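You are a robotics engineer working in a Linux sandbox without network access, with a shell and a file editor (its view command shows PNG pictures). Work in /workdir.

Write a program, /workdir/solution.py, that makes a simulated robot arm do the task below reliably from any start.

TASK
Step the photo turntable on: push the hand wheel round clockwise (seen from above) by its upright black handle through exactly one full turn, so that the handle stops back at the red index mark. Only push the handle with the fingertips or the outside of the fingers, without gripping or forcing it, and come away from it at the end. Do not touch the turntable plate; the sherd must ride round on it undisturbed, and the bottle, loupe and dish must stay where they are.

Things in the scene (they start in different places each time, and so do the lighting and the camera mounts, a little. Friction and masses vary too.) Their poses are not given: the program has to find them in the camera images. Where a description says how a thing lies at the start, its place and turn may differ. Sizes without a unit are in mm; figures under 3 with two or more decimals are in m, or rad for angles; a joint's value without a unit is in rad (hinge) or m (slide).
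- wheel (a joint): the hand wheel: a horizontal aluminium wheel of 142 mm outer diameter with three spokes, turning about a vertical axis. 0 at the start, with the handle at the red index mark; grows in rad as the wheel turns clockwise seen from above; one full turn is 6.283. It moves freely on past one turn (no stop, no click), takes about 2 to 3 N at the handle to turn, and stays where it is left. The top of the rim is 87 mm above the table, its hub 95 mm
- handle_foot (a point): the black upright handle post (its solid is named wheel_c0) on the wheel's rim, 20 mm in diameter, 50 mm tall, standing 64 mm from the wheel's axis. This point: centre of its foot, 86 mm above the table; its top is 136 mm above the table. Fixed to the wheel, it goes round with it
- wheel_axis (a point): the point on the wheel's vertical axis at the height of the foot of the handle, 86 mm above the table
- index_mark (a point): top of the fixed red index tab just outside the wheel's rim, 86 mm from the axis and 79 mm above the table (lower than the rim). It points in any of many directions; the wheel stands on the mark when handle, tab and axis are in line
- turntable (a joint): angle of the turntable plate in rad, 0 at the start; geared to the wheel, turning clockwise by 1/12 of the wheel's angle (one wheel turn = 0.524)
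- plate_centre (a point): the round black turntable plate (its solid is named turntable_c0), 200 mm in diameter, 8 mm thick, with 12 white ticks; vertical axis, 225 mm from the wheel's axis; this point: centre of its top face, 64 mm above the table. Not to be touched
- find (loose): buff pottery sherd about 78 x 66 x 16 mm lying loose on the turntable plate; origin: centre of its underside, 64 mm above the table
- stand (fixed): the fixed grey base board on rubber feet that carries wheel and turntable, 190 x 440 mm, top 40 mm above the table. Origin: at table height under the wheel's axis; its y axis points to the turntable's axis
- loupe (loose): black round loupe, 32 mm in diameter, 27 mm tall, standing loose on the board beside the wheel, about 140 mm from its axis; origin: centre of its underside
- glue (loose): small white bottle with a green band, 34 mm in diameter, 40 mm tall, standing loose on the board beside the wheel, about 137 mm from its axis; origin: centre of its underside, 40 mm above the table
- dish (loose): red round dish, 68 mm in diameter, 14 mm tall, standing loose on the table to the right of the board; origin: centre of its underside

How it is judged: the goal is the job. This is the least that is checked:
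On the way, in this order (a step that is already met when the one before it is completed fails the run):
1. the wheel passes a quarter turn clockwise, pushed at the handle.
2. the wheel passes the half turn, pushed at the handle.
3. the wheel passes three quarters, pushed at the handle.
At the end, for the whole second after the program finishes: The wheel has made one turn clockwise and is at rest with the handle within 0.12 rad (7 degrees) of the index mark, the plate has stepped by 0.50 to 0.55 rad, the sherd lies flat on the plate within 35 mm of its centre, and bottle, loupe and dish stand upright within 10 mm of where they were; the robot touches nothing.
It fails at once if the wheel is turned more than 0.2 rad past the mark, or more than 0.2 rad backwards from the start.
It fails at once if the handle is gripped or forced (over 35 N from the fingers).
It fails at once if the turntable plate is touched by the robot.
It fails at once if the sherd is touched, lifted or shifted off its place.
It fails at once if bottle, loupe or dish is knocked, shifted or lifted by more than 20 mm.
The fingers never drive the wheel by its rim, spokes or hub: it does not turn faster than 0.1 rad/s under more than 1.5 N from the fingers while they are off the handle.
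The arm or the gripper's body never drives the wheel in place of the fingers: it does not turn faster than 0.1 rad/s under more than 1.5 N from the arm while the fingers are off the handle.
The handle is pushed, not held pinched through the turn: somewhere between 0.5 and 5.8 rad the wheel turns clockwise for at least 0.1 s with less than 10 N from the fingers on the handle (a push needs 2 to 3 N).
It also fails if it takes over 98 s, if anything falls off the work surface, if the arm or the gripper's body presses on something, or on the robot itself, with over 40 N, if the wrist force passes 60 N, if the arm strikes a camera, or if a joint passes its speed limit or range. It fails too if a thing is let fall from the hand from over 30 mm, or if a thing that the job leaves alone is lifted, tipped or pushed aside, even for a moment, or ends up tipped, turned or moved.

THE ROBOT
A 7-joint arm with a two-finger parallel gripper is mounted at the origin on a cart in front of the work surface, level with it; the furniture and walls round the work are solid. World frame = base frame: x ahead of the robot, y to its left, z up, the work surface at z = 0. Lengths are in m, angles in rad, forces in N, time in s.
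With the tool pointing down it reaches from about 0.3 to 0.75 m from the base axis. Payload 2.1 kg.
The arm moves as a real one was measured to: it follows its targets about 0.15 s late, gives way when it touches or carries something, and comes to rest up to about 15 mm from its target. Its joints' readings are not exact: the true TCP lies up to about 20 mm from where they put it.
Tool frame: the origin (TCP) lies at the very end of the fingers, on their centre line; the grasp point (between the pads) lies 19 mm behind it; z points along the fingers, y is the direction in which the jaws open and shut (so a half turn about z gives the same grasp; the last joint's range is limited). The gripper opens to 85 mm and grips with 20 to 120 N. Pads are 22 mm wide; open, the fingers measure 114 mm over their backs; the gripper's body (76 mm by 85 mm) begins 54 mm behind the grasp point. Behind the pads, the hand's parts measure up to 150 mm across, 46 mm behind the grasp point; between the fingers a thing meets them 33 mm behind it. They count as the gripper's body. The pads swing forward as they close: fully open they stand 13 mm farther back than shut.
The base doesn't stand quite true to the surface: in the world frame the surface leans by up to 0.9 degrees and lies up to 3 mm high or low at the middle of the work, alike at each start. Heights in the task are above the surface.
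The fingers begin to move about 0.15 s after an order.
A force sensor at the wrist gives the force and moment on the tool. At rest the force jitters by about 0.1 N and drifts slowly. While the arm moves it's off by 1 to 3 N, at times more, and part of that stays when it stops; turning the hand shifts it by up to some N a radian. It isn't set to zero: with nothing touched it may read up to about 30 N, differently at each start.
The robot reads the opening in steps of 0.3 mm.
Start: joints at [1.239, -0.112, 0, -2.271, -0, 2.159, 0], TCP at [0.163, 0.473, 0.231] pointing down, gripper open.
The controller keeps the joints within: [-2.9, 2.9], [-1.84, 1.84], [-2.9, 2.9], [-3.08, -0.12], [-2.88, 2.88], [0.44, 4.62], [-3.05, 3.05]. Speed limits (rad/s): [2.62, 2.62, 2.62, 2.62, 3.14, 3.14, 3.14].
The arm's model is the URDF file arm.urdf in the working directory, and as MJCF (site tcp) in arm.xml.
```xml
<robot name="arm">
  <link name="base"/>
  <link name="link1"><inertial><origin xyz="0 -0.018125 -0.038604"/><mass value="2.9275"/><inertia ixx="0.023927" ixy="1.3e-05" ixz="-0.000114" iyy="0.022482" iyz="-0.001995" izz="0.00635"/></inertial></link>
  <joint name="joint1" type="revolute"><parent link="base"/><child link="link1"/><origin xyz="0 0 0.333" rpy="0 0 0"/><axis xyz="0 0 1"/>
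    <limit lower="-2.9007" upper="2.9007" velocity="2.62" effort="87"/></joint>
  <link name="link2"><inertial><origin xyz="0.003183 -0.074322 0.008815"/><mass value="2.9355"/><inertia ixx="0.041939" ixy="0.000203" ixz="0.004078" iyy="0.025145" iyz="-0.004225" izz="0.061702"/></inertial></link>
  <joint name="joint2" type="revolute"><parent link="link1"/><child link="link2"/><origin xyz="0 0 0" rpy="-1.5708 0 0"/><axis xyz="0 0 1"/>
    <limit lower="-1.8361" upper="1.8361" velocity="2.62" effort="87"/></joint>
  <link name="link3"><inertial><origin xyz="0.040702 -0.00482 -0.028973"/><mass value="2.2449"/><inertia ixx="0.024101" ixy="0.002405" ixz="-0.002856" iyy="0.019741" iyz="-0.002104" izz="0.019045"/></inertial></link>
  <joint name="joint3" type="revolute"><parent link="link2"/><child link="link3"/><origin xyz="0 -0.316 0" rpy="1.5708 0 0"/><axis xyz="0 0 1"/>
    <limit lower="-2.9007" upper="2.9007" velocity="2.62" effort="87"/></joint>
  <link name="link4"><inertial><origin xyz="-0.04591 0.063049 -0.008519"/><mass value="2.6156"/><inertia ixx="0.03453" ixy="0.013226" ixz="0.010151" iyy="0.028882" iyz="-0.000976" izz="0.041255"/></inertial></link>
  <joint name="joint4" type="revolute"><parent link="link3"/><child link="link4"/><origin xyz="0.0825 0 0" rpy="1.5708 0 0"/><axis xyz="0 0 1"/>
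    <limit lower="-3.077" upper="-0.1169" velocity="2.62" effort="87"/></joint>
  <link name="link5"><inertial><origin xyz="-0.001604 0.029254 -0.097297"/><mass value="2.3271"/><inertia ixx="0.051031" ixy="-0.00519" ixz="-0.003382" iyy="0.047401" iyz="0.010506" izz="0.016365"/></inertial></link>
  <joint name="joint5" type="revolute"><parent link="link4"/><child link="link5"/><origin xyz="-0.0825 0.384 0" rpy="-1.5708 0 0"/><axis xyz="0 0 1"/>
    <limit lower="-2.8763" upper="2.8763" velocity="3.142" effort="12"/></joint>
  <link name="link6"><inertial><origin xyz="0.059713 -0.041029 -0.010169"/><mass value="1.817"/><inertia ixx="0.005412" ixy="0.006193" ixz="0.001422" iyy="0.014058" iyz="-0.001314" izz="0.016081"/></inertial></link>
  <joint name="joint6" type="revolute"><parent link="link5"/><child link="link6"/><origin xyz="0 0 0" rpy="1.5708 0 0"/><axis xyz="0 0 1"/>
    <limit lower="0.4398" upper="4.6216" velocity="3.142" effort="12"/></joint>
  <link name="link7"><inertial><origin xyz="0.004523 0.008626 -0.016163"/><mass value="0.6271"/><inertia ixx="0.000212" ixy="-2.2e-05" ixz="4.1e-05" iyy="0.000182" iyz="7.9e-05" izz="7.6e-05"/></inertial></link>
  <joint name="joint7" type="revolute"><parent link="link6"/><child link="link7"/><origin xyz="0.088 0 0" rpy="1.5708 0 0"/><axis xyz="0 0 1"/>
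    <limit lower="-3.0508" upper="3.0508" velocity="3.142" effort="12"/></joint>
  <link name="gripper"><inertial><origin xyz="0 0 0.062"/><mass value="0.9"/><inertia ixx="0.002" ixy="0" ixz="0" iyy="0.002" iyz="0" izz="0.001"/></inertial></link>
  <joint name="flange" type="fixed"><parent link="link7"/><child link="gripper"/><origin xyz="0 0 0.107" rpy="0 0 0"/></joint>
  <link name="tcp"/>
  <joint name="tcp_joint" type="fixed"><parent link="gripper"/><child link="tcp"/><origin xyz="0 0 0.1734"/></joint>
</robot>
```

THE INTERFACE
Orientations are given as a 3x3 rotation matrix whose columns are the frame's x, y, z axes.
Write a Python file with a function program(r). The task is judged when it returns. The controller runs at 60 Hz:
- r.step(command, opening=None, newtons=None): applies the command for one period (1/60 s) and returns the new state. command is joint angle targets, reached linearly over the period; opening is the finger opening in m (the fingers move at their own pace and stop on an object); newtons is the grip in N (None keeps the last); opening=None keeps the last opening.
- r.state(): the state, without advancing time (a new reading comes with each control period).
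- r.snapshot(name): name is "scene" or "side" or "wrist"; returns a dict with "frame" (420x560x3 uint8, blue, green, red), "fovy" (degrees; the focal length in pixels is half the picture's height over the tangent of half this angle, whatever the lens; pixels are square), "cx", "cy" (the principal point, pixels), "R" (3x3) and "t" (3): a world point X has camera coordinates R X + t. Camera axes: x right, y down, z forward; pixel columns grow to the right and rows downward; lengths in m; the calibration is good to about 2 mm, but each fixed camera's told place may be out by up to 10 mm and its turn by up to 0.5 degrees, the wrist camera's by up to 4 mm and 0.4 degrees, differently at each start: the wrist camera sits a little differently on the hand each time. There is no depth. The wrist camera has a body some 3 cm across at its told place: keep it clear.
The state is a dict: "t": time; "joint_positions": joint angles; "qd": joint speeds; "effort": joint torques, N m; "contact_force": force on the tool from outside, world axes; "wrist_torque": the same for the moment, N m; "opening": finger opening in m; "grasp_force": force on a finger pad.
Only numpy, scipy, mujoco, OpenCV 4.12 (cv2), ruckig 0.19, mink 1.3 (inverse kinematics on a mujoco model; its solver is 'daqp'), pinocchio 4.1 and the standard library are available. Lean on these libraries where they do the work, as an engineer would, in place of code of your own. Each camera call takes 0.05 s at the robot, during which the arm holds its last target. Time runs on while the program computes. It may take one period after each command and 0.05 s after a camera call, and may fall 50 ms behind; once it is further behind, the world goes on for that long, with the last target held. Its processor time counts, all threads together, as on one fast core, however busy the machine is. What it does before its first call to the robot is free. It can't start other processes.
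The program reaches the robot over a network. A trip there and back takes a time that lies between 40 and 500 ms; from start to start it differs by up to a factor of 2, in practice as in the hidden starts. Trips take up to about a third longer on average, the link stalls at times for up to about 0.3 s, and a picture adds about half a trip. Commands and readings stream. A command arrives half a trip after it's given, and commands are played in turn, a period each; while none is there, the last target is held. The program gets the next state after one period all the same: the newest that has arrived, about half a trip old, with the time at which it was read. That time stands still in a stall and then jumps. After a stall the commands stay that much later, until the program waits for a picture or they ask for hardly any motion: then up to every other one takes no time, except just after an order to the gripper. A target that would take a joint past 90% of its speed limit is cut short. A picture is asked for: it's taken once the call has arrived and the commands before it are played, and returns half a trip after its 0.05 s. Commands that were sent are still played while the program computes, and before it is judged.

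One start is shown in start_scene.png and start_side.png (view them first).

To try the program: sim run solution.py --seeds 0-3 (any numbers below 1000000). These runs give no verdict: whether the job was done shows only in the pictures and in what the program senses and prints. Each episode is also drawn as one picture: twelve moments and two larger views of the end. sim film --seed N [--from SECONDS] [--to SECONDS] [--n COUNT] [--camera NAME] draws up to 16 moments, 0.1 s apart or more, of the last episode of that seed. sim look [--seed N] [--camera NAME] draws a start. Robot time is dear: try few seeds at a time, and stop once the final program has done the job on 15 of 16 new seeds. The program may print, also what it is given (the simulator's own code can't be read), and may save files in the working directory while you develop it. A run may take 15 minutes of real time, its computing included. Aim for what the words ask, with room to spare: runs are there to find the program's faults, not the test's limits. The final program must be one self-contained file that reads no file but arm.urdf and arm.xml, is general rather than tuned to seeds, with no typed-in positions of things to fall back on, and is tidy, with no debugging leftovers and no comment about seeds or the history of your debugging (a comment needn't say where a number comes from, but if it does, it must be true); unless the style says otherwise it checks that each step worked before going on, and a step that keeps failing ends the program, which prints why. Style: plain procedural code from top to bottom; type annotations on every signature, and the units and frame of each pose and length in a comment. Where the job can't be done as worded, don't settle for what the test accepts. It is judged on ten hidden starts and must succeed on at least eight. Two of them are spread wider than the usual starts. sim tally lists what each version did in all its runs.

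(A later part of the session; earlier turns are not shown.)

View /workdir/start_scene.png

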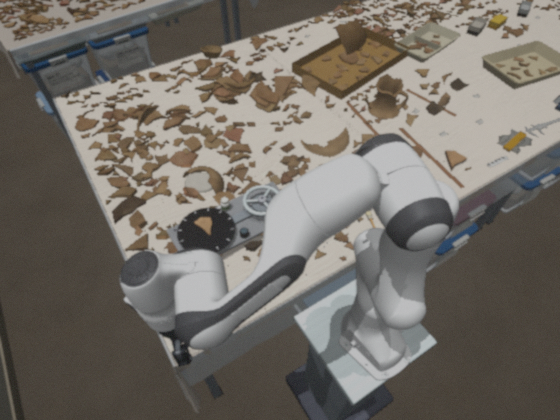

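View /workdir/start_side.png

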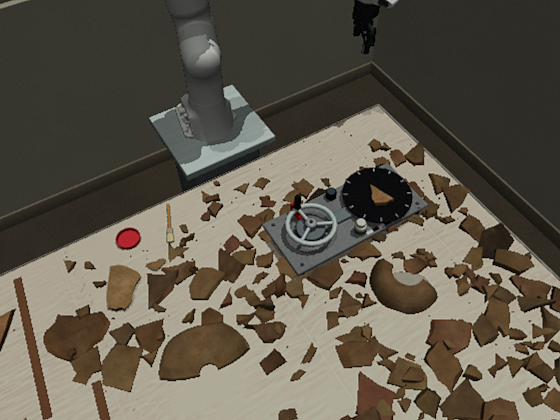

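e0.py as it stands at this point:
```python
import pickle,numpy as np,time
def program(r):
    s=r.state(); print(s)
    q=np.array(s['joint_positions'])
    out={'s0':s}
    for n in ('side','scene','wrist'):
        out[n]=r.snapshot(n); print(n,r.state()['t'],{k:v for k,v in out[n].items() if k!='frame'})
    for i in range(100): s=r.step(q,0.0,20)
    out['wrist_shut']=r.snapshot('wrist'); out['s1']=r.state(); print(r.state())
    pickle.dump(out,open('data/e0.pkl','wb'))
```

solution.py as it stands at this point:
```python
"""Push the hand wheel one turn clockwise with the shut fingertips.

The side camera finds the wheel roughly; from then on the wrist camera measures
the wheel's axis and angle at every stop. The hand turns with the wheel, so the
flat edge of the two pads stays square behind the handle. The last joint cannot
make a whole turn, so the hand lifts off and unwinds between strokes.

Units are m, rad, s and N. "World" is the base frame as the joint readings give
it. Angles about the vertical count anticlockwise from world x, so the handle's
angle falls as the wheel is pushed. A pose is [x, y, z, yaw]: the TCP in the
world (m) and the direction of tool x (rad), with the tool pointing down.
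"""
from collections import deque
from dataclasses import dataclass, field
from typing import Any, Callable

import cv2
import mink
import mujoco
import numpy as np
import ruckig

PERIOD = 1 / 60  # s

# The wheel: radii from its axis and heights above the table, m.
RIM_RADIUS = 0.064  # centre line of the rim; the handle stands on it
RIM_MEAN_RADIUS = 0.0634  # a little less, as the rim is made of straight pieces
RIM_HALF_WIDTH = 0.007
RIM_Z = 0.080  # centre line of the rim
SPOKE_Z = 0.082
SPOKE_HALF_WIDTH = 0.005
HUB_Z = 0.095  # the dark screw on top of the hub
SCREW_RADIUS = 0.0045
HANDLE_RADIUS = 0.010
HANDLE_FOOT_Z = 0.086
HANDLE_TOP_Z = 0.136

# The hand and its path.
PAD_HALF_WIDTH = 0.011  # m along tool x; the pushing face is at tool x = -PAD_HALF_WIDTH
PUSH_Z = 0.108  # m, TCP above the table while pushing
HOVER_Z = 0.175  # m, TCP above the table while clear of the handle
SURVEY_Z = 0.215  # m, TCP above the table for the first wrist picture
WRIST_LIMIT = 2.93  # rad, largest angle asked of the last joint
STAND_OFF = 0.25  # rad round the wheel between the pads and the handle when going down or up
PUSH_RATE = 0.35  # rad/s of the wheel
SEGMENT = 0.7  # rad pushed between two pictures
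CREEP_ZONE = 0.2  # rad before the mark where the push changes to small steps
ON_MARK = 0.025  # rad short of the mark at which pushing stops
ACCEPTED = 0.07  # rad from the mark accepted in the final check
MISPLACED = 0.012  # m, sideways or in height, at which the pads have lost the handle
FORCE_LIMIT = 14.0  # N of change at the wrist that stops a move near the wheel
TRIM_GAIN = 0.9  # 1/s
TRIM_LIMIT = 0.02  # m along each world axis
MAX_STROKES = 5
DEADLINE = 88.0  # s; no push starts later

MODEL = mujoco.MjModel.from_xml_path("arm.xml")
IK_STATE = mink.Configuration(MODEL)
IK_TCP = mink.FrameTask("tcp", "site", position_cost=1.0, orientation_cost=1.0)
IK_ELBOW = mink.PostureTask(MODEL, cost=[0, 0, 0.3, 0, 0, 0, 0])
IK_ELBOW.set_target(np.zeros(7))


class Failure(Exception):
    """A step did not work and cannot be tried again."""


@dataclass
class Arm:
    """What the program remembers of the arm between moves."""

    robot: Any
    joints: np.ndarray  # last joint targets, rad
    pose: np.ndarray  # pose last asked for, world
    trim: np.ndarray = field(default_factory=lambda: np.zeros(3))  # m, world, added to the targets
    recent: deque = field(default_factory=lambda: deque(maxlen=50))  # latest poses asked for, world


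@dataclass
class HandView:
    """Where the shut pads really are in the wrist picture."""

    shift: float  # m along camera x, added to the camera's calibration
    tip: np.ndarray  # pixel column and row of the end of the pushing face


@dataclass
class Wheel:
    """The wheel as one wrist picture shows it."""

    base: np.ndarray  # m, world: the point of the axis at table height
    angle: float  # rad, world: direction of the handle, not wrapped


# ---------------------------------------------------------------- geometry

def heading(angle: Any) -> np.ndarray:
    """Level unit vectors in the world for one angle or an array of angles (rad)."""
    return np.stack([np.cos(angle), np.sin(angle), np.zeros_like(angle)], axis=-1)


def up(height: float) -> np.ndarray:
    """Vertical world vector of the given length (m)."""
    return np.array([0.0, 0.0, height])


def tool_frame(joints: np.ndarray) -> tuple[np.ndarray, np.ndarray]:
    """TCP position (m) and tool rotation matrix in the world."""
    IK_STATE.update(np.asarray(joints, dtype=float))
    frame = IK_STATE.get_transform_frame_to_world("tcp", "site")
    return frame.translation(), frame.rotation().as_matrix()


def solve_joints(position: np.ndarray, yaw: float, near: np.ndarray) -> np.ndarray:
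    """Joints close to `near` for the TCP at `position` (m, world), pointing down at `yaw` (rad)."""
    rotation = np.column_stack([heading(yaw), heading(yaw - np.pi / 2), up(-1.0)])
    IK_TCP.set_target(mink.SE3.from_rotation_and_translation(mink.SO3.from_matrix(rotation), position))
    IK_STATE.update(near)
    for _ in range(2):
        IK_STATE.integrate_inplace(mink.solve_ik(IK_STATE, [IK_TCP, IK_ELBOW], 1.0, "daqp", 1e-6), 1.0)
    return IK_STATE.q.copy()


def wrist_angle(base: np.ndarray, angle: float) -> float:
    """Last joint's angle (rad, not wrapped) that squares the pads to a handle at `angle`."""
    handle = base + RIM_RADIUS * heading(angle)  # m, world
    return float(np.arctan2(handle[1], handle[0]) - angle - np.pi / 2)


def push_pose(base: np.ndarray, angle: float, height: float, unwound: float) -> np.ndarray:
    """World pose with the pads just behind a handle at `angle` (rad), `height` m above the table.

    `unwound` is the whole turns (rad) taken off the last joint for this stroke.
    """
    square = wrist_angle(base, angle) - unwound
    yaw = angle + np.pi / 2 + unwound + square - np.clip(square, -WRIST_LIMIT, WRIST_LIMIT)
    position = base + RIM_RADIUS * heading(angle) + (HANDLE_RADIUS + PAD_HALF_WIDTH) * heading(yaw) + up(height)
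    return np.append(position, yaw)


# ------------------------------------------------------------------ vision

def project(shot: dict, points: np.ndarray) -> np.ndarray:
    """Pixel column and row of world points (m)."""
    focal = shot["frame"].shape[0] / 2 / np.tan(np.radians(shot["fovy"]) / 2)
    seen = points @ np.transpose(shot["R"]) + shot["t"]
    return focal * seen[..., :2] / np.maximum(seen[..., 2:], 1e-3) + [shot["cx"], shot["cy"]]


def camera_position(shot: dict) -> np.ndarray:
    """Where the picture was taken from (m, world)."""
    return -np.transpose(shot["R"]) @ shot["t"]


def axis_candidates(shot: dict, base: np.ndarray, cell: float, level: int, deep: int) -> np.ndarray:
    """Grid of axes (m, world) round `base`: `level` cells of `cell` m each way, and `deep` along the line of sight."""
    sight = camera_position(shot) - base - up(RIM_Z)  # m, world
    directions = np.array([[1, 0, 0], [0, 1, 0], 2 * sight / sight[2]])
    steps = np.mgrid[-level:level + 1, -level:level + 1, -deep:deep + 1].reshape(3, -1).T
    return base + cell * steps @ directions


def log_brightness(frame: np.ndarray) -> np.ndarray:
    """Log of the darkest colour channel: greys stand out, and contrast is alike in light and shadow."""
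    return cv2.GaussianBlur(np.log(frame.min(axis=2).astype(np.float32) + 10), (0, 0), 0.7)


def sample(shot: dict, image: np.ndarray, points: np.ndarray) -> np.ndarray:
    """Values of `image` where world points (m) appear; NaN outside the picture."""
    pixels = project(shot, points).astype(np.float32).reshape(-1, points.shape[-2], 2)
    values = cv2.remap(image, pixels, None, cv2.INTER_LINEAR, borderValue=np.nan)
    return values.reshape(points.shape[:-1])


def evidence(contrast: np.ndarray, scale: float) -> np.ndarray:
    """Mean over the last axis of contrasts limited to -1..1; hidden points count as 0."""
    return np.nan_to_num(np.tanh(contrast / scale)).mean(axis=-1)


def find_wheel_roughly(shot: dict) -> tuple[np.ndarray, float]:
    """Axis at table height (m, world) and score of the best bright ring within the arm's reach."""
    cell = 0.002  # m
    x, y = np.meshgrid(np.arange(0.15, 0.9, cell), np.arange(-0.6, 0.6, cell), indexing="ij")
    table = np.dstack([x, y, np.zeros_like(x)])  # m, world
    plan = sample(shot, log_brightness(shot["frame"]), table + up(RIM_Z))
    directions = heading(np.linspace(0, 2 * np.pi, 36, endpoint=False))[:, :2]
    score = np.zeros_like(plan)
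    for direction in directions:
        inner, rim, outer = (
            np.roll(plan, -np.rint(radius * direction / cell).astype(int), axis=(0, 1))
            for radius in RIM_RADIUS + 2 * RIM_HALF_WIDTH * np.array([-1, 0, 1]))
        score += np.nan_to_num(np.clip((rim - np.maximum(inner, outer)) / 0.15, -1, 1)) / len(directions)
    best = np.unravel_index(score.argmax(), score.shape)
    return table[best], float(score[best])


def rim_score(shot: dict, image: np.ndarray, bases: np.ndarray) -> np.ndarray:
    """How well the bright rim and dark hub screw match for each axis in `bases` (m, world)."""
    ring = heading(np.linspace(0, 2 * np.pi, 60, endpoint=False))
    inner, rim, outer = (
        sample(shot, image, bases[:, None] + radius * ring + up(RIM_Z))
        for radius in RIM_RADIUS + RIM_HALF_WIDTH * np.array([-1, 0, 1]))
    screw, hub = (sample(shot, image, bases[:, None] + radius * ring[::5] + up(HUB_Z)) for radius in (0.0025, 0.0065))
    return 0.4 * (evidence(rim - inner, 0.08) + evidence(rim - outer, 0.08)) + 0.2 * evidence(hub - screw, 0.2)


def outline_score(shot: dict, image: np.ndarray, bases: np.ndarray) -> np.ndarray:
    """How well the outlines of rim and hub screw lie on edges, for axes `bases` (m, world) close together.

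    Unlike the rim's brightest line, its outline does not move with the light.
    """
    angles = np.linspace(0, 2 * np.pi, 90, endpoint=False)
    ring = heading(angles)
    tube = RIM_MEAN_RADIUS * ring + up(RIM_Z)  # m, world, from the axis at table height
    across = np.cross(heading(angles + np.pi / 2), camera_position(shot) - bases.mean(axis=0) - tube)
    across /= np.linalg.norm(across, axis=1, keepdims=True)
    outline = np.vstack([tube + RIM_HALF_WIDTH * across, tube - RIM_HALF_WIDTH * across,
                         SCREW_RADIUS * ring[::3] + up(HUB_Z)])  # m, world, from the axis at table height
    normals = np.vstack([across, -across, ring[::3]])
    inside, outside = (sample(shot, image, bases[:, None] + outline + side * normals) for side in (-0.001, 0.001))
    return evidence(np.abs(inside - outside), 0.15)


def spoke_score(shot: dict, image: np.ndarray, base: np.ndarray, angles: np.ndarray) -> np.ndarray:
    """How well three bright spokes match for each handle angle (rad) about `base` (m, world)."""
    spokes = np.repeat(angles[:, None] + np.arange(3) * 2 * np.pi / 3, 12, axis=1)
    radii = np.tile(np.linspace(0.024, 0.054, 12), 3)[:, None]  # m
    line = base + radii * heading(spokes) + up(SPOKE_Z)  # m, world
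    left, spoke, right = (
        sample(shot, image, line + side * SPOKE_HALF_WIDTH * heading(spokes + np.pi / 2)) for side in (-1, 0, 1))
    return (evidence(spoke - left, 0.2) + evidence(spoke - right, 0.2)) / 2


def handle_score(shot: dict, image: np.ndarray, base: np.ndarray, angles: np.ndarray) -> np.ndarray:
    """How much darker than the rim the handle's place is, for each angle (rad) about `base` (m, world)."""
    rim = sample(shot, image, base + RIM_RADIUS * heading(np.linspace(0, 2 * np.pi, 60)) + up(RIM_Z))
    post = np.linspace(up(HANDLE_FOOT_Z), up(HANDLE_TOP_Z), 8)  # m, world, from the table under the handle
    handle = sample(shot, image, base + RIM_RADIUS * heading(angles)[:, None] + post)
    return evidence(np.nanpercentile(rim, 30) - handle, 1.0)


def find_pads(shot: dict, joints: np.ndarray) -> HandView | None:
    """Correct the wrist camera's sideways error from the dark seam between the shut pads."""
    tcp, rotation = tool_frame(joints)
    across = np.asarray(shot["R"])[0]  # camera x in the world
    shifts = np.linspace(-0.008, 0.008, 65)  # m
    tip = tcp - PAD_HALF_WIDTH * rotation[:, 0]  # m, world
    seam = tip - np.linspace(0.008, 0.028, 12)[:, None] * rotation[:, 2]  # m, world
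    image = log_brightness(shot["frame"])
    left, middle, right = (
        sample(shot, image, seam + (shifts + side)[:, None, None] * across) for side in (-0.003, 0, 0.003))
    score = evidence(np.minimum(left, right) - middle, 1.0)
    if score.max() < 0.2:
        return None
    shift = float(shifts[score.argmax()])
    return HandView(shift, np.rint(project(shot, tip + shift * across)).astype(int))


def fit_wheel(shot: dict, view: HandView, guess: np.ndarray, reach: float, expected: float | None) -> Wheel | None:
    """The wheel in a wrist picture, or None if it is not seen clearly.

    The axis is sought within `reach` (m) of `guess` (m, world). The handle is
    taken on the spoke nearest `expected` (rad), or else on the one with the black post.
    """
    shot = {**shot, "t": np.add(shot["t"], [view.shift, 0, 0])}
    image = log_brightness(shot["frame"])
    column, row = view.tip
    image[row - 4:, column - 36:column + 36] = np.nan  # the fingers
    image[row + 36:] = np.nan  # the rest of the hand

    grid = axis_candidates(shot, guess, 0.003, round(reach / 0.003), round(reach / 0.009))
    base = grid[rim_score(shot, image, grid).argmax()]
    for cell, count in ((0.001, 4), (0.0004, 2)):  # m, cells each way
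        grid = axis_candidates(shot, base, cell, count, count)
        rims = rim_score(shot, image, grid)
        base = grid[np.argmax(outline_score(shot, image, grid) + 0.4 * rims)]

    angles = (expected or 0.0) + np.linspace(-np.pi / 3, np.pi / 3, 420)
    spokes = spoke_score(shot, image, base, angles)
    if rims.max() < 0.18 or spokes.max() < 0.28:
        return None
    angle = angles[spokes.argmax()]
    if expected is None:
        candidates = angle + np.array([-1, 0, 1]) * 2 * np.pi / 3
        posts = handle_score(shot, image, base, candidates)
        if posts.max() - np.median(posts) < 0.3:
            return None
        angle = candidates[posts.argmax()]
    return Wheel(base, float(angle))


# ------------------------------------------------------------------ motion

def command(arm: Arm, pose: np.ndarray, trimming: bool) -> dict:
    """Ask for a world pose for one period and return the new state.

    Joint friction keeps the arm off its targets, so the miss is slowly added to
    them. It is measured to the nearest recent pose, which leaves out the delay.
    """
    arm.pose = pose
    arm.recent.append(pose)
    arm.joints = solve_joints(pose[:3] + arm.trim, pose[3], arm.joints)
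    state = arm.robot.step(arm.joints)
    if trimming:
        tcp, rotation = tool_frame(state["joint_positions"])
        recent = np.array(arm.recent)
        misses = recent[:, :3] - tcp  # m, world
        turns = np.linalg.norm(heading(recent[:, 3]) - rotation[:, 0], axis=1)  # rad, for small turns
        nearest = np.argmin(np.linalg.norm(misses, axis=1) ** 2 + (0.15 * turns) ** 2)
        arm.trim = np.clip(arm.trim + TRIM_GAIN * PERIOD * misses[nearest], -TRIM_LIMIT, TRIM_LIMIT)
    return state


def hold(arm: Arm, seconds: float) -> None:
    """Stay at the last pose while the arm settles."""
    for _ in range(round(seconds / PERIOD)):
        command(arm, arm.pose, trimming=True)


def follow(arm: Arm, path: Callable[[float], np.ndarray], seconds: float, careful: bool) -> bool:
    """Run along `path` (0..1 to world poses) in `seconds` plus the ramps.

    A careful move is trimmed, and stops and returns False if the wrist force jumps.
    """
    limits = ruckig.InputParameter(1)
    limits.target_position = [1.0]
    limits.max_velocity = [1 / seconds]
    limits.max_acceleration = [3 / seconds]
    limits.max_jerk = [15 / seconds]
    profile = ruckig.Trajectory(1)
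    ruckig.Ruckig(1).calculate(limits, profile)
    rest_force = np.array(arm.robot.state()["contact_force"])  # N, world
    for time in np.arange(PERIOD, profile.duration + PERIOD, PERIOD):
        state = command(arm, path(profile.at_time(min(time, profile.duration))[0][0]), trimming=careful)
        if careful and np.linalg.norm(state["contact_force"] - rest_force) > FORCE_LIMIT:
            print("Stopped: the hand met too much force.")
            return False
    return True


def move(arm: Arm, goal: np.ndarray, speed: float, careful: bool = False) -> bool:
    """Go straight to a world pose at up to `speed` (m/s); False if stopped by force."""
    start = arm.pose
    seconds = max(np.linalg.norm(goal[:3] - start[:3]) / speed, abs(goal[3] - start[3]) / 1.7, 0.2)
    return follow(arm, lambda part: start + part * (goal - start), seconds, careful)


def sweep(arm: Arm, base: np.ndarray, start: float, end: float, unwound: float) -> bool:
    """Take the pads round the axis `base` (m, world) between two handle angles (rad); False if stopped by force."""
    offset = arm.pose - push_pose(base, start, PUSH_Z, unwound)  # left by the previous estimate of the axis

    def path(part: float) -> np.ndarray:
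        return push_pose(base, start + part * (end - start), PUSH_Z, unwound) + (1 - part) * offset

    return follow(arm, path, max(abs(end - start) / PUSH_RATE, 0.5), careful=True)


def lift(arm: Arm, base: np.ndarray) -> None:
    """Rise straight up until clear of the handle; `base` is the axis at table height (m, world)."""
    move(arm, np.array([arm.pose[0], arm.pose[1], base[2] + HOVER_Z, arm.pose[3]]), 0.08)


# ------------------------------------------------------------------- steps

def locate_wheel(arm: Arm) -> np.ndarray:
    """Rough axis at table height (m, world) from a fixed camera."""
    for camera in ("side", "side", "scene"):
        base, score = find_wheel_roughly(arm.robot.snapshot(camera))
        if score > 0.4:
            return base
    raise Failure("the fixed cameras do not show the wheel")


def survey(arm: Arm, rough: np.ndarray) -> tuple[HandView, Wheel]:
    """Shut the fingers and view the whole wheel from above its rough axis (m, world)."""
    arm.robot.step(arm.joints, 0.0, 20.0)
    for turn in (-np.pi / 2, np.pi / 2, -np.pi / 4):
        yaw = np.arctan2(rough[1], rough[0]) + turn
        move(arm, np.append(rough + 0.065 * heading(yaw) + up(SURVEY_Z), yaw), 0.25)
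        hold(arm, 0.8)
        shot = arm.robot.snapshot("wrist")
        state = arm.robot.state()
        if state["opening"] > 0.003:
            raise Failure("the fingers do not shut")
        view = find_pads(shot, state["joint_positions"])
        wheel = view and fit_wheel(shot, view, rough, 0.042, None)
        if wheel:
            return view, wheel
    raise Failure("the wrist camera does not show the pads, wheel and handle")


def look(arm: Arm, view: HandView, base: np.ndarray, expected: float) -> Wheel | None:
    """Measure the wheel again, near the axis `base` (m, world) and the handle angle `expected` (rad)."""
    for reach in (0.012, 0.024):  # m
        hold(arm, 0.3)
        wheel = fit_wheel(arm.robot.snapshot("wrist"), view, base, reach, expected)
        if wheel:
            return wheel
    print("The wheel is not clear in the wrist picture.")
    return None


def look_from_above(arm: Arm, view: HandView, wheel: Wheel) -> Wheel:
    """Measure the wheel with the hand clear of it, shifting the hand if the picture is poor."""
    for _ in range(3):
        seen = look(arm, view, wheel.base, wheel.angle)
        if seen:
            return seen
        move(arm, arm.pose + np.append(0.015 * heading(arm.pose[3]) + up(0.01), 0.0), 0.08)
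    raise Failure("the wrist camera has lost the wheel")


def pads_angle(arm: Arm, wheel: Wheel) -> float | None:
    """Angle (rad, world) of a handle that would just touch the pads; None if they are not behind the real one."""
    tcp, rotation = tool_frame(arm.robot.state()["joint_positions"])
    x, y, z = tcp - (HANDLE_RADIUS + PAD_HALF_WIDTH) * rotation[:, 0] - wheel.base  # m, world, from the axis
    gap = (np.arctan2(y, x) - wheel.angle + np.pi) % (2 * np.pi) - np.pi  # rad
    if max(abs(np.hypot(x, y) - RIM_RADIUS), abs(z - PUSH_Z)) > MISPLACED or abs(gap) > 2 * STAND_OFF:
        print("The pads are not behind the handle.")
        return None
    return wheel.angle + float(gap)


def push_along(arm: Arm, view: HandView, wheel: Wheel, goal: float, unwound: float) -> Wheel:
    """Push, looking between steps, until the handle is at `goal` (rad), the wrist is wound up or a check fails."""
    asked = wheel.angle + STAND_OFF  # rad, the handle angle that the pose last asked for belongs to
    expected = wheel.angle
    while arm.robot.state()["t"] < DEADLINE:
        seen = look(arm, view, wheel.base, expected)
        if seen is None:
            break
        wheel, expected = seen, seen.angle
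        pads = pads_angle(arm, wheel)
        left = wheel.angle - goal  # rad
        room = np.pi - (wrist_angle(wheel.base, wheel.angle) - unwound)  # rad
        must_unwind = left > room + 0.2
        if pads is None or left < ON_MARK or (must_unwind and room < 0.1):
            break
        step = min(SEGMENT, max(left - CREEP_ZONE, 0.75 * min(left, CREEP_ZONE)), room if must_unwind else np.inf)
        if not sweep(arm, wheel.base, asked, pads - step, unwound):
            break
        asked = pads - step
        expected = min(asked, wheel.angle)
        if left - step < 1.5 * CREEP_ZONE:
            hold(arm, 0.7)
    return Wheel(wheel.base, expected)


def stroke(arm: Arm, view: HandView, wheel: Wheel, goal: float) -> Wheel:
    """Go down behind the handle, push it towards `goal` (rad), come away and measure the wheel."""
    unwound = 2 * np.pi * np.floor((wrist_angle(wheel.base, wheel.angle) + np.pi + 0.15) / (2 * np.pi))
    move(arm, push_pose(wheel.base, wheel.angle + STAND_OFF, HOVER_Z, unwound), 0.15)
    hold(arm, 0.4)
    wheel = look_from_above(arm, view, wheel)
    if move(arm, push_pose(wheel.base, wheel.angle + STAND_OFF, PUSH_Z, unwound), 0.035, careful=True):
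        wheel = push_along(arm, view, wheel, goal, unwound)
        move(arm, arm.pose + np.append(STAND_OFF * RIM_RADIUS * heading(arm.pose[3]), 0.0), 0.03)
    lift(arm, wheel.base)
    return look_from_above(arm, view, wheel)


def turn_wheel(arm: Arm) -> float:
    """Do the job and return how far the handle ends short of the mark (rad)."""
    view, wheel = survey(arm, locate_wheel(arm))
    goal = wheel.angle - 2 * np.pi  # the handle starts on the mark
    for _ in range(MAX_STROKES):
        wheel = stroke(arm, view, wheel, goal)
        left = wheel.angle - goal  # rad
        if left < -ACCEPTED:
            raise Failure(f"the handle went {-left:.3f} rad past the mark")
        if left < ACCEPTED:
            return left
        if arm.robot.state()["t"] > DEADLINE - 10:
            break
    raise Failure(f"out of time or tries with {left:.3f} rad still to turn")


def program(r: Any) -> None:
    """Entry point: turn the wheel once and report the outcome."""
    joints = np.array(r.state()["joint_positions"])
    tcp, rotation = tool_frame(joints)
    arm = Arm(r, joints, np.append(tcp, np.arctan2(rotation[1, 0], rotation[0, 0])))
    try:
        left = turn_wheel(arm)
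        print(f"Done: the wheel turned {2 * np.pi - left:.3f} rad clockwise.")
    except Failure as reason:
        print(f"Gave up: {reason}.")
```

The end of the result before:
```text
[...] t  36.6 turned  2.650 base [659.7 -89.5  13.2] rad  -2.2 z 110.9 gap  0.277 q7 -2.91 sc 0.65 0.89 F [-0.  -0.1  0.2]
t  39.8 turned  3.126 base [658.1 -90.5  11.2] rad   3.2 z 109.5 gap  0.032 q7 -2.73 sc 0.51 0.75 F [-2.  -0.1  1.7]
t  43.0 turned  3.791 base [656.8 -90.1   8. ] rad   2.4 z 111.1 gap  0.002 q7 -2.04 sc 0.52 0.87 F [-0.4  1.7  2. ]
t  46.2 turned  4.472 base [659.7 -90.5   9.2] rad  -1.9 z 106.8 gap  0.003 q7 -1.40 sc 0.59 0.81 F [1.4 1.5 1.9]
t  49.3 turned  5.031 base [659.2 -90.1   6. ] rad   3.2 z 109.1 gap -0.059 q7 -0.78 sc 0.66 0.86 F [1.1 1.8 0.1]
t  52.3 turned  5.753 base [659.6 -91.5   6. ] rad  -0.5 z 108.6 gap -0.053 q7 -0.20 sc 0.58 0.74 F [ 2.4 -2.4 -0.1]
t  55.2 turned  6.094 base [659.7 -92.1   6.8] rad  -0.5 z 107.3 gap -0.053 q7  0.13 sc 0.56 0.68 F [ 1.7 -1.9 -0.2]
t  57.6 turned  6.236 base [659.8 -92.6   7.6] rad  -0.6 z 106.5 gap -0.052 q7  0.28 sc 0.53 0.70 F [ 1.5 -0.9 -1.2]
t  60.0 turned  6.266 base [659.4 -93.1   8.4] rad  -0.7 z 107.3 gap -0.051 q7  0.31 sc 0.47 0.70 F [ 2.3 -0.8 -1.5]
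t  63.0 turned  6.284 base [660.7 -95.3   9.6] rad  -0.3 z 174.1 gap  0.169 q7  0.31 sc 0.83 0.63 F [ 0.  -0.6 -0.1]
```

```bash
cd /workdir; python - <<'E'
s=open('solution.py').read()
def rep(a,b):
    global s
    assert a in s,a
    s=s.replace(a,b)
rep('fit_wheel(shot, view, rough, 0.042, None)','fit_wheel(shot, view, rough, SURVEY_REACH, None)')
rep('round(reach / 0.003), round(reach / 0.009))','round(reach / 0.003), min(round(reach / 0.009), 4))')
rep('''WRIST_LIMIT =''','''SURVEY_REACH = 0.06  # m, how far from the rough axis the first wrist picture is searched
WRIST_LIMIT =''')
rep('''        must_unwind = left > room + 0.2
        if pads is None or left < ON_MARK or (must_unwind and room < 0.1):
''','''        must_unwind = left > room + WRIST_OVERRUN
        if pads is None or left < ON_MARK or (must_unwind and room < WRIST_OVERRUN / 2):
''')
rep('+ np.pi + 0.15) /','+ np.pi + WRIST_OVERRUN) /')
rep('''STAND_OFF =''','''WRIST_OVERRUN = 0.18  # rad that a stroke may reach beyond half a turn of that joint, pads askew
STAND_OFF =''')
rep('''        if not sweep(arm, wheel.base, asked, pads - step, unwound):
            break
        asked = pads - step
''','''        target = min(pads, wheel.angle + STAND_OFF / 2) - step  # rad; a clear gap is closed on top of the step
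        if not sweep(arm, wheel.base, asked, target, unwound):
            break
        asked = target
''')
rep('''    return follow(arm, lambda part: start + part * (goal - start), seconds, careful)
''','''
    def path(part: float) -> np.ndarray:
        return start + part * (goal - start)

    return follow(arm, path, seconds, careful)
''')
open('solution.py','w').write(s)
E
cat > v6.py <<'E'
import solution as S,numpy as np,pickle,subprocess,cv2
o=pickle.load(open('data/e0.pkl','rb'));s=o['side'];print('scene',S.find_wheel_roughly(o['scene']));ims=[]
for seed in [12,13]+list(range(20,66)):
    f=subprocess.check_output(f'sim look --seed {seed} --camera side',shell=True,text=True).split()[-1]
    s['frame']=cv2.imread(f);b,sc=S.find_wheel_roughly(s);A=np.linspace(0,2*np.pi,120)
    a=A[S.handle_score(s,S.log_brightness(s['frame']),b,A).argmax()];q=(S.wrist_angle(b,a)+np.pi)%(2*np.pi)-np.pi
    print(seed,b[:2].round(3),round(sc,2),'q7',round(q,2));u,v=S.project(s,b+S.up(.08)).astype(int);im=cv2.resize(s['frame'][v-50:v+50,u-50:u+70],None,fx=2,fy=2);cv2.putText(im,str(seed),(2,16),0,.6,(0,255,255),2);ims.append(im)
cv2.imwrite('m.png',np.vstack([np.hstack(ims[i:i+8]) for i in range(0,48,8)]))
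E
python v6.py
```

View /workdir/m.png

```text
scene (array([0.686, 0.44 , 0.   ]), 0.2381090521812439)
12 [0.524 0.078] 0.86 q7 3.08
13 [0.514 0.076] 0.86 q7 -2.74
20 [0.56  0.058] 0.91 q7 -0.1
21 [ 0.574 -0.036] 0.84 q7 2.69
22 [ 0.606 -0.008] 0.8 q7 0.49
23 [0.556 0.086] 0.91 q7 2.3
24 [ 0.638 -0.042] 0.81 q7 2.4
25 [0.486 0.018] 0.83 q7 0.4
26 [0.626 0.018] 0.85 q7 1.87
27 [ 0.552 -0.04 ] 0.89 q7 1.99
28 [0.538 0.158] 0.77 q7 0.8
29 [0.556 0.026] 0.92 q7 1.77
30 [ 0.518 -0.074] 0.74 q7 2.27
31 [0.664 0.004] 0.89 q7 2.24
32 [ 0.606 -0.042] 0.86 q7 0.77
33 [0.536 0.138] 0.83 q7 1.17
34 [0.49 0.01] 0.8 q7 0.39
35 [ 0.568 -0.056] 0.79 q7 0.28
36 [0.502 0.068] 0.81 q7 0.63
37 [0.522 0.128] 0.91 q7 2.68
38 [0.618 0.104] 0.83 q7 1.2
39 [0.534 0.154] 0.89 q7 2.38
40 [0.476 0.092] 0.77 q7 2.53
41 [0.618 0.064] 0.88 q7 0.78
42 [ 0.528 -0.094] 0.85 q7 0.53
43 [ 0.576 -0.134] 0.91 q7 1.94
44 [0.628 0.018] 0.88 q7 1.34
45 [0.54  0.008] 0.84 q7 0.73
46 [ 0.588 -0.138] 0.88 q7 0.26
47 [0.53  0.094] 0.86 q7 1.14
48 [ 0.552 -0.036] 0.93 q7 1.41
49 [0.574 0.118] 0.69 q7 0.27
50 [0.556 0.082] 0.83 q7 1.17
51 [0.492 0.006] 0.79 q7 0.49
52 [0.466 0.058] 0.87 q7 -2.85
53 [ 0.578 -0.046] 0.88 q7 0.81
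54 [ 0.57  -0.008] 0.88 q7 2.23
55 [ 0.48  -0.022] 0.8 q7 0.26
56 [ 0.552 -0.004] 0.88 q7 1.23
57 [0.494 0.11 ] 0.72 q7 0.38
58 [0.544 0.112] 0.88 q7 -3.05
59 [0.594 0.12 ] 0.72 q7 0.27
60 [ 0.568 -0.128] 0.74 q7 -0.21
61 [ 0.532 -0.046] 0.68 q7 0.4
62 [ 0.548 -0.024] 0.74 q7 0.5
63 [0.528 0.096] 0.81 q7 2.39
64 [0.592 0.124] 0.75 q7 1.3
65 [0.456 0.058] 0.81 q7 -3.0
```

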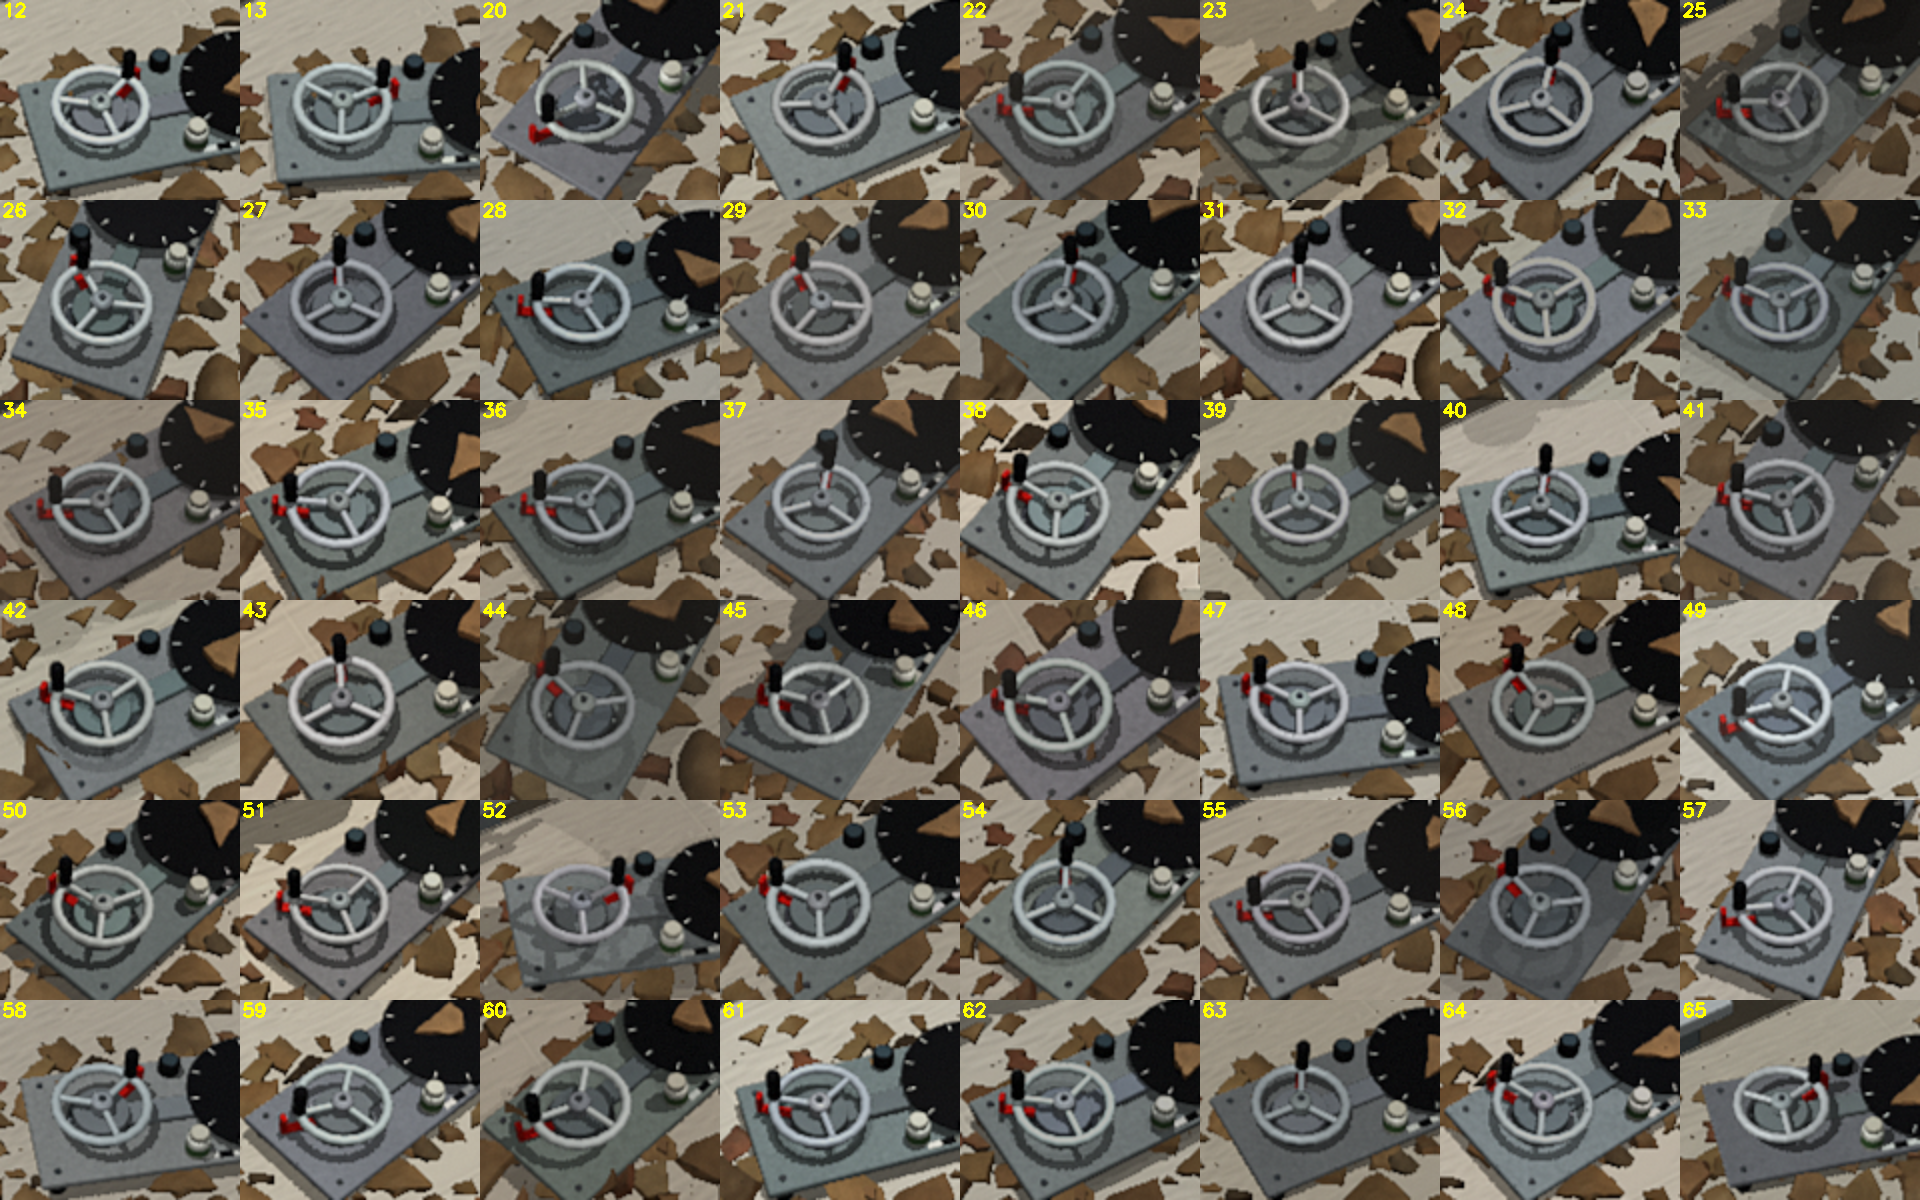

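```bash
cd /workdir; mkdir -p old; mv data/r_* old/; cat solution.py wrap.py > dev.py; sim run dev.py --seeds 12,25,44,52; for f in data/r_*.pkl; do echo $f; python v3.py $f; cp p.png ${f%.pkl}_p.png;  cp m.png ${f%.pkl}_m.png; done
```

```text
seed 12: ran (51.64 s, 0.78 s of it while the program computed)
  peaks (forces smoothed over 0.04 s; joint_speed as a share of its limit): {'wrist_N': 4.1, 'joint_speed': 0.51}
  printed:
    Done: the wheel turned 6.266 rad clockwise.
    data/r_502_78.pkl
seed 25: ran (63.29 s, 0.53 s of it while the program computed)
  peaks (forces smoothed over 0.04 s; joint_speed as a share of its limit): {'wrist_N': 4.19, 'joint_speed': 0.56}
  printed:
    Done: the wheel turned 6.282 rad clockwise.
    data/r_468_14.pkl
seed 44: ran (63.79 s, 0.63 s of it while the program computed)
  peaks (forces smoothed over 0.04 s; joint_speed as a share of its limit): {'wrist_N': 3.92, 'joint_speed': 0.54}
  printed:
    Done: the wheel turned 6.277 rad clockwise.
    data/r_630_12.pkl
seed 52: ran (65.24 s, 0.45 s of it while the program computed)
  peaks (forces smoothed over 0.04 s; joint_speed as a share of its limit): {'wrist_N': 4.22, 'joint_speed': 0.54}
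  printed:
    Done: the wheel turned 6.262 rad clockwise.
    data/r_472_68.pkl
seed 12 drawn, picture: /workdir/pics/film_12_12.png
seed 25 drawn, picture: /workdir/pics/film_12_25.png
seed 44 drawn, picture: /workdir/pics/film_12_44.png
seed 52 drawn, picture: /workdir/pics/film_12_52.png
4 run
data/r_468_14.pkl
t   4.7 turned  0.000 base [476.6 -13.1   4. ] rad -46.2 z 209.6 gap  0.064 q7  1.41 sc 0.94 0.96 F [0. 0. 0.]
t   7.0 turned -0.007 base [475.9 -12.9   6.8] rad  -2.9 z 173.4 gap  0.210 q7  0.19 sc 0.69 0.89 F [-0.2 -0.  -0. ]
t   9.9 turned -0.015 base [475.6 -10.    4.8] rad   2.3 z 111.8 gap  0.273 q7  0.17 sc 0.61 0.86 F [ 0.1 -0.1  0. ]
t  13.3 turned  0.468 base [474.5  -9.6   7.6] rad   1.6 z 105.2 gap -0.049 q7  0.99 sc 0.46 0.86 F [-1.  -3.7 -1.3]
t  16.4 turned  1.159 base [474.7  -8.1   8.8] rad  -0.5 z 106.2 gap -0.022 q7  1.74 sc 0.46 0.85 F [-1.  -2.2 -2.6]
t  19.4 turned  1.804 base [475.1  -6.3   9.2] rad   1.5 z 110.6 gap  0.008 q7  2.51 sc 0.49 0.95 F [-2.8 -0.6  0.8]
t  22.1 turned  2.487 base [474.8  -6.8   8. ] rad   0.1 z 108.6 gap  0.020 q7  2.90 sc 0.44 0.66 F [-2.4  0.2  1.5]
t  25.1 turned  2.484 base [476.7  -7.    9.6] rad  -0.0 z 168.3 gap  0.143 q7  2.90 sc 0.77 0.96 F [ 0.1 -0.1 -0.3]
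t  30.1 turned  2.477 base [476.8  -7.3   7.6] rad  -1.0 z 174.8 gap  0.167 q7 -2.90 sc 0.86 0.96 F [ 0.2 -0.2 -0.2]
t  33.2 turned  2.479 base [475.3  -5.3   8. ] rad  -2.4 z 110.6 gap  0.243 q7 -2.90 sc 0.67 0.97 F [ 0.1 -0.1  0. ]
t  36.7 turned  3.047 base [474.8  -5.9   6.8] rad   2.0 z 107.8 gap  0.018 q7 -2.54 sc 0.63 0.87 F [-2.3  0.   0.7]
t  39.7 turned  3.696 base [474.7  -5.7   5.2] rad   0.9 z 110.1 gap -0.011 q7 -1.92 sc 0.62 0.85 F [-1.9  1.2  1.1]
t  42.8 turned  4.339 base [475.9  -7.4   4.4] rad  -0.2 z 109.8 gap -0.005 q7 -1.32 sc 0.64 0.85 F [0.7 2.  2.1]
t  45.7 turned  4.927 base [475.7  -7.9   3.2] rad   2.7 z 105.7 gap -0.043 q7 -0.76 sc 0.58 0.83 F [ 2.7  1.1 -0.4]
t  48.7 turned  5.627 base [475.3  -8.5   3.2] rad  -0.7 z 109.1 gap -0.061 q7 -0.20 sc 0.54 0.82 F [ 2.7 -1.7 -1.7]
t  51.9 turned  6.097 base [475.4  -9.9   5.2] rad  -1.1 z 106.5 gap -0.058 q7  0.26 sc 0.53 0.86 F [ 2.1 -1.  -1.2]
t  54.2 turned  6.222 base [475.1  -9.9   6. ] rad  -0.5 z 107.4 gap -0.060 q7  0.41 sc 0.53 0.89 F [ 1.9 -0.2 -1.5]
t  56.6 turned  6.256 base [475.1  -9.9   6. ] rad   0.1 z 108.2 gap -0.061 q7  0.44 sc 0.52 0.89 F [ 2.5 -0.  -1.8]
t  58.9 turned  6.275 base [475.4  -9.9   5.2] rad   0.7 z 109.2 gap -0.062 q7  0.45 sc 0.52 0.90 F [ 2.7  0.1 -1.6]
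t  61.9 turned  6.282 base [475.7 -12.5   6.8] rad  -0.5 z 172.7 gap  0.165 q7  0.45 sc 0.71 0.93 F [ 0.1 -0.  -0.5]
data/r_472_68.pkl
t   4.7 turned  0.000 base [471.6  48.2   0. ] rad -41.5 z 214.6 gap -3.009 q7  1.42 sc 0.93 0.88 F [0. 0. 0.]
t   8.9 turned  0.002 base [469.2  55.8   4. ] rad  -7.4 z 169.4 gap  0.236 q7 -2.90 sc 0.84 0.88 F [ 0.4 -0.1  0.1]
t  11.8 turned -0.010 base [467.7  57.    2.4] rad  -2.4 z 111.6 gap  0.220 q7 -2.90 sc 0.66 0.84 F [ 0.2 -0.2  0.2]
t  15.3 turned  0.563 base [467.8  57.8   3.6] rad   0.9 z 106.2 gap  0.013 q7 -2.40 sc 0.59 0.75 F [-1.9  0.2  1.7]
t  18.3 turned  1.202 base [468.6  58.8  -0.4] rad  -0.4 z 111.1 gap -0.030 q7 -1.77 sc 0.57 0.75 F [-1.4  1.5 -0.4]
t  21.4 turned  1.844 base [470.4  57.7  -1.2] rad  -1.1 z 110.6 gap -0.038 q7 -1.17 sc 0.52 0.68 F [0.5 2.1 2. ]
t  24.5 turned  2.465 base [470.5  56.2  -2.4] rad   1.8 z 106.9 gap -0.057 q7 -0.60 sc 0.50 0.79 F [ 3.6 -0.1 -0.2]
t  27.5 turned  3.179 base [471.4  54.3  -0.8] rad  -1.9 z 106.7 gap -0.066 q7 -0.01 sc 0.49 0.80 F [ 2.5 -1.5 -1.4]
t  30.7 turned  3.837 base [470.7  52.3   3.2] rad  -0.4 z 105.3 gap -0.086 q7  0.71 sc 0.52 0.66 F [ 2.5 -0.6 -0.9]
t  33.9 turned  4.546 base [469.4  53.4   5.2] rad  -0.4 z 105.7 gap -0.035 q7  1.46 sc 0.51 0.74 F [-0.2 -2.  -1.5]
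t  36.9 turned  5.203 base [468.4  54.9   5.2] rad  -0.1 z 107.7 gap -0.017 q7  2.23 sc 0.58 0.86 F [-1.2 -1.7 -1.3]
t  40.0 turned  5.908 base [468.   57.3   5.2] rad  -2.0 z 109.4 gap  0.002 q7  2.90 sc 0.64 0.83 F [-1.3 -0.6  1.8]
t  42.4 turned  6.068 base [468.1  56.6   3.6] rad  -0.3 z 109.5 gap -0.004 q7  2.90 sc 0.58 0.65 F [-1.7 -1.5  2.3]
t  45.4 turned  6.076 base [469.6  54.7   4. ] rad   2.5 z 169.4 gap  0.127 q7  2.90 sc 0.85 0.83 F [0.3 0.  0.2]
t  50.5 turned  6.078 base [469.6  56.4   4. ] rad  -2.4 z 173.0 gap  0.189 q7 -2.90 sc 0.89 0.81 F [ 0.3 -0.1  0.1]
t  53.5 turned  6.071 base [467.3  57.3   3.2] rad  -2.2 z 111.6 gap  0.228 q7 -2.90 sc 0.78 0.88 F [ 0.2 -0.4  0.4]
t  56.1 turned  6.063 base [466.9  58.6   6. ] rad  -2.1 z 105.1 gap  0.001 q7 -2.90 sc 0.69 0.71 F [-0.4 -0.4  0.6]
t  58.4 turned  6.190 base [467.8  57.9   4. ] rad   0.1 z 107.8 gap  0.008 q7 -2.90 sc 0.59 0.85 F [-2.  -1.1 -1.2]
t  60.7 turned  6.265 base [467.8  58.4   5.6] rad   0.4 z 106.6 gap  0.014 q7 -2.90 sc 0.61 0.84 F [-1.7 -1.2 -0.2]
t  63.8 turned  6.262 base [469.2  56.4   4.4] rad   3.3 z 173.6 gap  0.121 q7 -2.90 sc 0.82 0.88 F [ 0.3 -0.1  0.3]
data/r_502_78.pkl
t   4.9 turned  0.000 base [526.9  68.1  10.8] rad -26.5 z 202.5 gap  2.270 q7  1.43 sc 0.89 0.91 F [0. 0. 0.]
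t   9.1 turned  0.007 base [529.   70.1  10.8] rad   0.3 z 173.4 gap  0.284 q7 -2.90 sc 0.89 0.91 F [ 0.2 -0.3  0.2]
t  12.1 turned  0.005 base [527.6  71.7  10.8] rad  -2.4 z 109.9 gap  0.245 q7 -2.90 sc 0.81 0.94 F [-0.  -0.2  0.4]
t  15.6 turned  0.652 base [527.4  71.4  11.2] rad   0.3 z 106.0 gap  0.080 q7 -2.66 sc 0.62 0.81 F [-2.4 -1.2  1.6]
t  18.6 turned  1.290 base [525.   68.7   6.4] rad   4.4 z 112.4 gap  0.063 q7 -2.01 sc 0.65 0.68 F [-2.7  0.1 -0.3]
t  21.7 turned  1.925 base [523.   68.7   4.8] rad   3.8 z 111.4 gap  0.039 q7 -1.43 sc 0.67 0.75 F [0.4 2.  2.7]
t  24.7 turned  2.508 base [521.2  69.7   4.4] rad   5.0 z 105.3 gap -0.009 q7 -0.84 sc 0.66 0.73 F [1.9 1.3 1.3]
t  27.6 turned  3.230 base [522.4  70.5   6. ] rad   0.2 z 106.5 gap -0.011 q7 -0.26 sc 0.63 0.81 F [ 2.6 -0.8 -1.7]
t  30.8 turned  3.924 base [523.1  71.1   8. ] rad   0.9 z 107.3 gap -0.008 q7  0.44 sc 0.59 0.81 F [ 2.   0.  -1.8]
t  33.9 turned  4.599 base [524.5  72.5  10.8] rad   3.3 z 104.7 gap  0.004 q7  1.18 sc 0.57 0.84 F [ 1.5 -1.7 -1.5]
t  37.0 turned  5.282 base [526.   73.8  12.8] rad   2.4 z 105.0 gap  0.040 q7  1.93 sc 0.56 0.89 F [-2.  -2.3 -2. ]
t  40.0 turned  5.974 base [527.   73.4  12.8] rad   2.7 z 110.8 gap  0.059 q7  2.67 sc 0.58 0.89 F [-3.4 -0.2  1.9]
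t  42.3 turned  6.127 base [526.7  73.3  13.6] rad  -0.2 z 108.0 gap  0.065 q7  2.80 sc 0.57 0.84 F [-2.4 -0.8  2.8]
t  44.6 turned  6.246 base [527.   73.   12.8] rad   0.1 z 109.0 gap  0.066 q7  2.90 sc 0.58 0.83 F [-2.2 -1.   3. ]
t  47.1 turned  6.264 base [527.   73.   12.8] rad   0.2 z 108.1 gap  0.063 q7  2.90 sc 0.57 0.82 F [-2.  -1.3  2.7]
t  50.2 turned  6.266 base [528.7  71.1  11.2] rad   4.6 z 170.7 gap  0.193 q7  2.90 sc 0.84 0.95 F [ 0.1 -0.1  0.2]
data/r_630_12.pkl
t   5.4 turned  0.000 base [637.    4.2  10.8] rad -27.8 z 201.6 gap  1.321 q7  1.45 sc 0.91 0.97 F [0. 0. 0.]
t   7.3 turned -0.002 base [636.5   6.1  14.8] rad  -0.3 z 170.8 gap  0.257 q7  1.16 sc 0.78 0.95 F [ 0.2 -0.1 -0.3]
t  10.2 turned -0.010 base [634.5   8.1  14.8] rad  -1.4 z 111.3 gap  0.291 q7  1.15 sc 0.54 0.85 F [ 0.1 -0.2  0.2]
t  13.8 turned  0.488 base [635.8  10.6  16. ] rad  -0.6 z 106.3 gap  0.009 q7  2.02 sc 0.51 0.93 F [ 0.5 -2.4 -0.9]
t  16.7 turned  1.176 base [637.   11.8  18. ] rad   2.1 z 107.4 gap  0.048 q7  2.70 sc 0.51 0.88 F [-3.3  0.5  0.8]
t  18.8 turned  1.599 base [636.   10.3  15.6] rad   0.8 z 109.9 gap  0.039 q7  2.90 sc 0.46 0.70 F [-2.6  0.8  0.3]
t  21.8 turned  1.592 base [637.5   8.9  16.4] rad   1.5 z 171.3 gap  0.175 q7  2.90 sc 0.82 0.92 F [-0.3  0.1  0. ]
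t  26.9 turned  1.589 base [636.3   8.1  14.4] rad  -1.1 z 175.0 gap  0.158 q7 -2.91 sc 0.84 0.95 F [0.  0.1 0.1]
t  30.0 turned  1.587 base [636.2  10.7  16.4] rad  -2.2 z 109.2 gap  0.271 q7 -2.91 sc 0.79 0.95 F [-0.1  0.1 -0.1]
t  33.5 turned  2.184 base [635.8  10.4  14.4] rad   1.3 z 108.8 gap  0.042 q7 -2.57 sc 0.59 0.91 F [-2.4 -0.1  0.6]
t  36.5 turned  2.830 base [634.7   9.8  11.6] rad   2.4 z 111.2 gap  0.017 q7 -1.93 sc 0.63 0.90 F [-2.   1.5  0.9]
t  39.6 turned  3.460 base [634.8   9.8   7.6] rad   1.7 z 112.8 gap -0.014 q7 -1.32 sc 0.55 0.89 F [1.7 2.6 2.2]
t  42.6 turned  4.092 base [635.2   9.4   8.4] rad   2.4 z 104.4 gap -0.041 q7 -0.72 sc 0.57 0.80 F [ 3.8  0.5 -0.3]
t  45.6 turned  4.805 base [635.3   8.2   9.2] rad  -1.8 z 107.5 gap -0.030 q7 -0.10 sc 0.59 0.73 F [ 2.9 -0.6 -1.9]
t  48.7 turned  5.467 base [634.9   8.3  12.8] rad   1.2 z 106.0 gap -0.031 q7  0.59 sc 0.55 0.90 F [ 2.6 -0.5 -0.5]
t  52.2 turned  6.056 base [635.3   9.6  14.4] rad   2.7 z 105.8 gap -0.021 q7  1.21 sc 0.48 0.89 F [ 0.5 -2.7 -2.1]
t  54.5 turned  6.205 base [635.3   9.6  14.4] rad   0.5 z 108.0 gap -0.013 q7  1.34 sc 0.49 0.87 F [-0.5 -2.8 -1.7]
t  56.8 turned  6.249 base [635.1   9.   15.2] rad   0.1 z 107.2 gap -0.027 q7  1.39 sc 0.46 0.82 F [-1.  -3.  -1.4]
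t  59.1 turned  6.269 base [634.8   9.2  16. ] rad  -0.5 z 107.0 gap -0.026 q7  1.42 sc 0.48 0.81 F [-0.3 -2.7 -2.2]
t  62.4 turned  6.277 base [636.3   6.5  16. ] rad  -2.1 z 176.8 gap  0.124 q7  1.42 sc 0.83 0.93 F [ 0.5 -0.3 -0.2]
```

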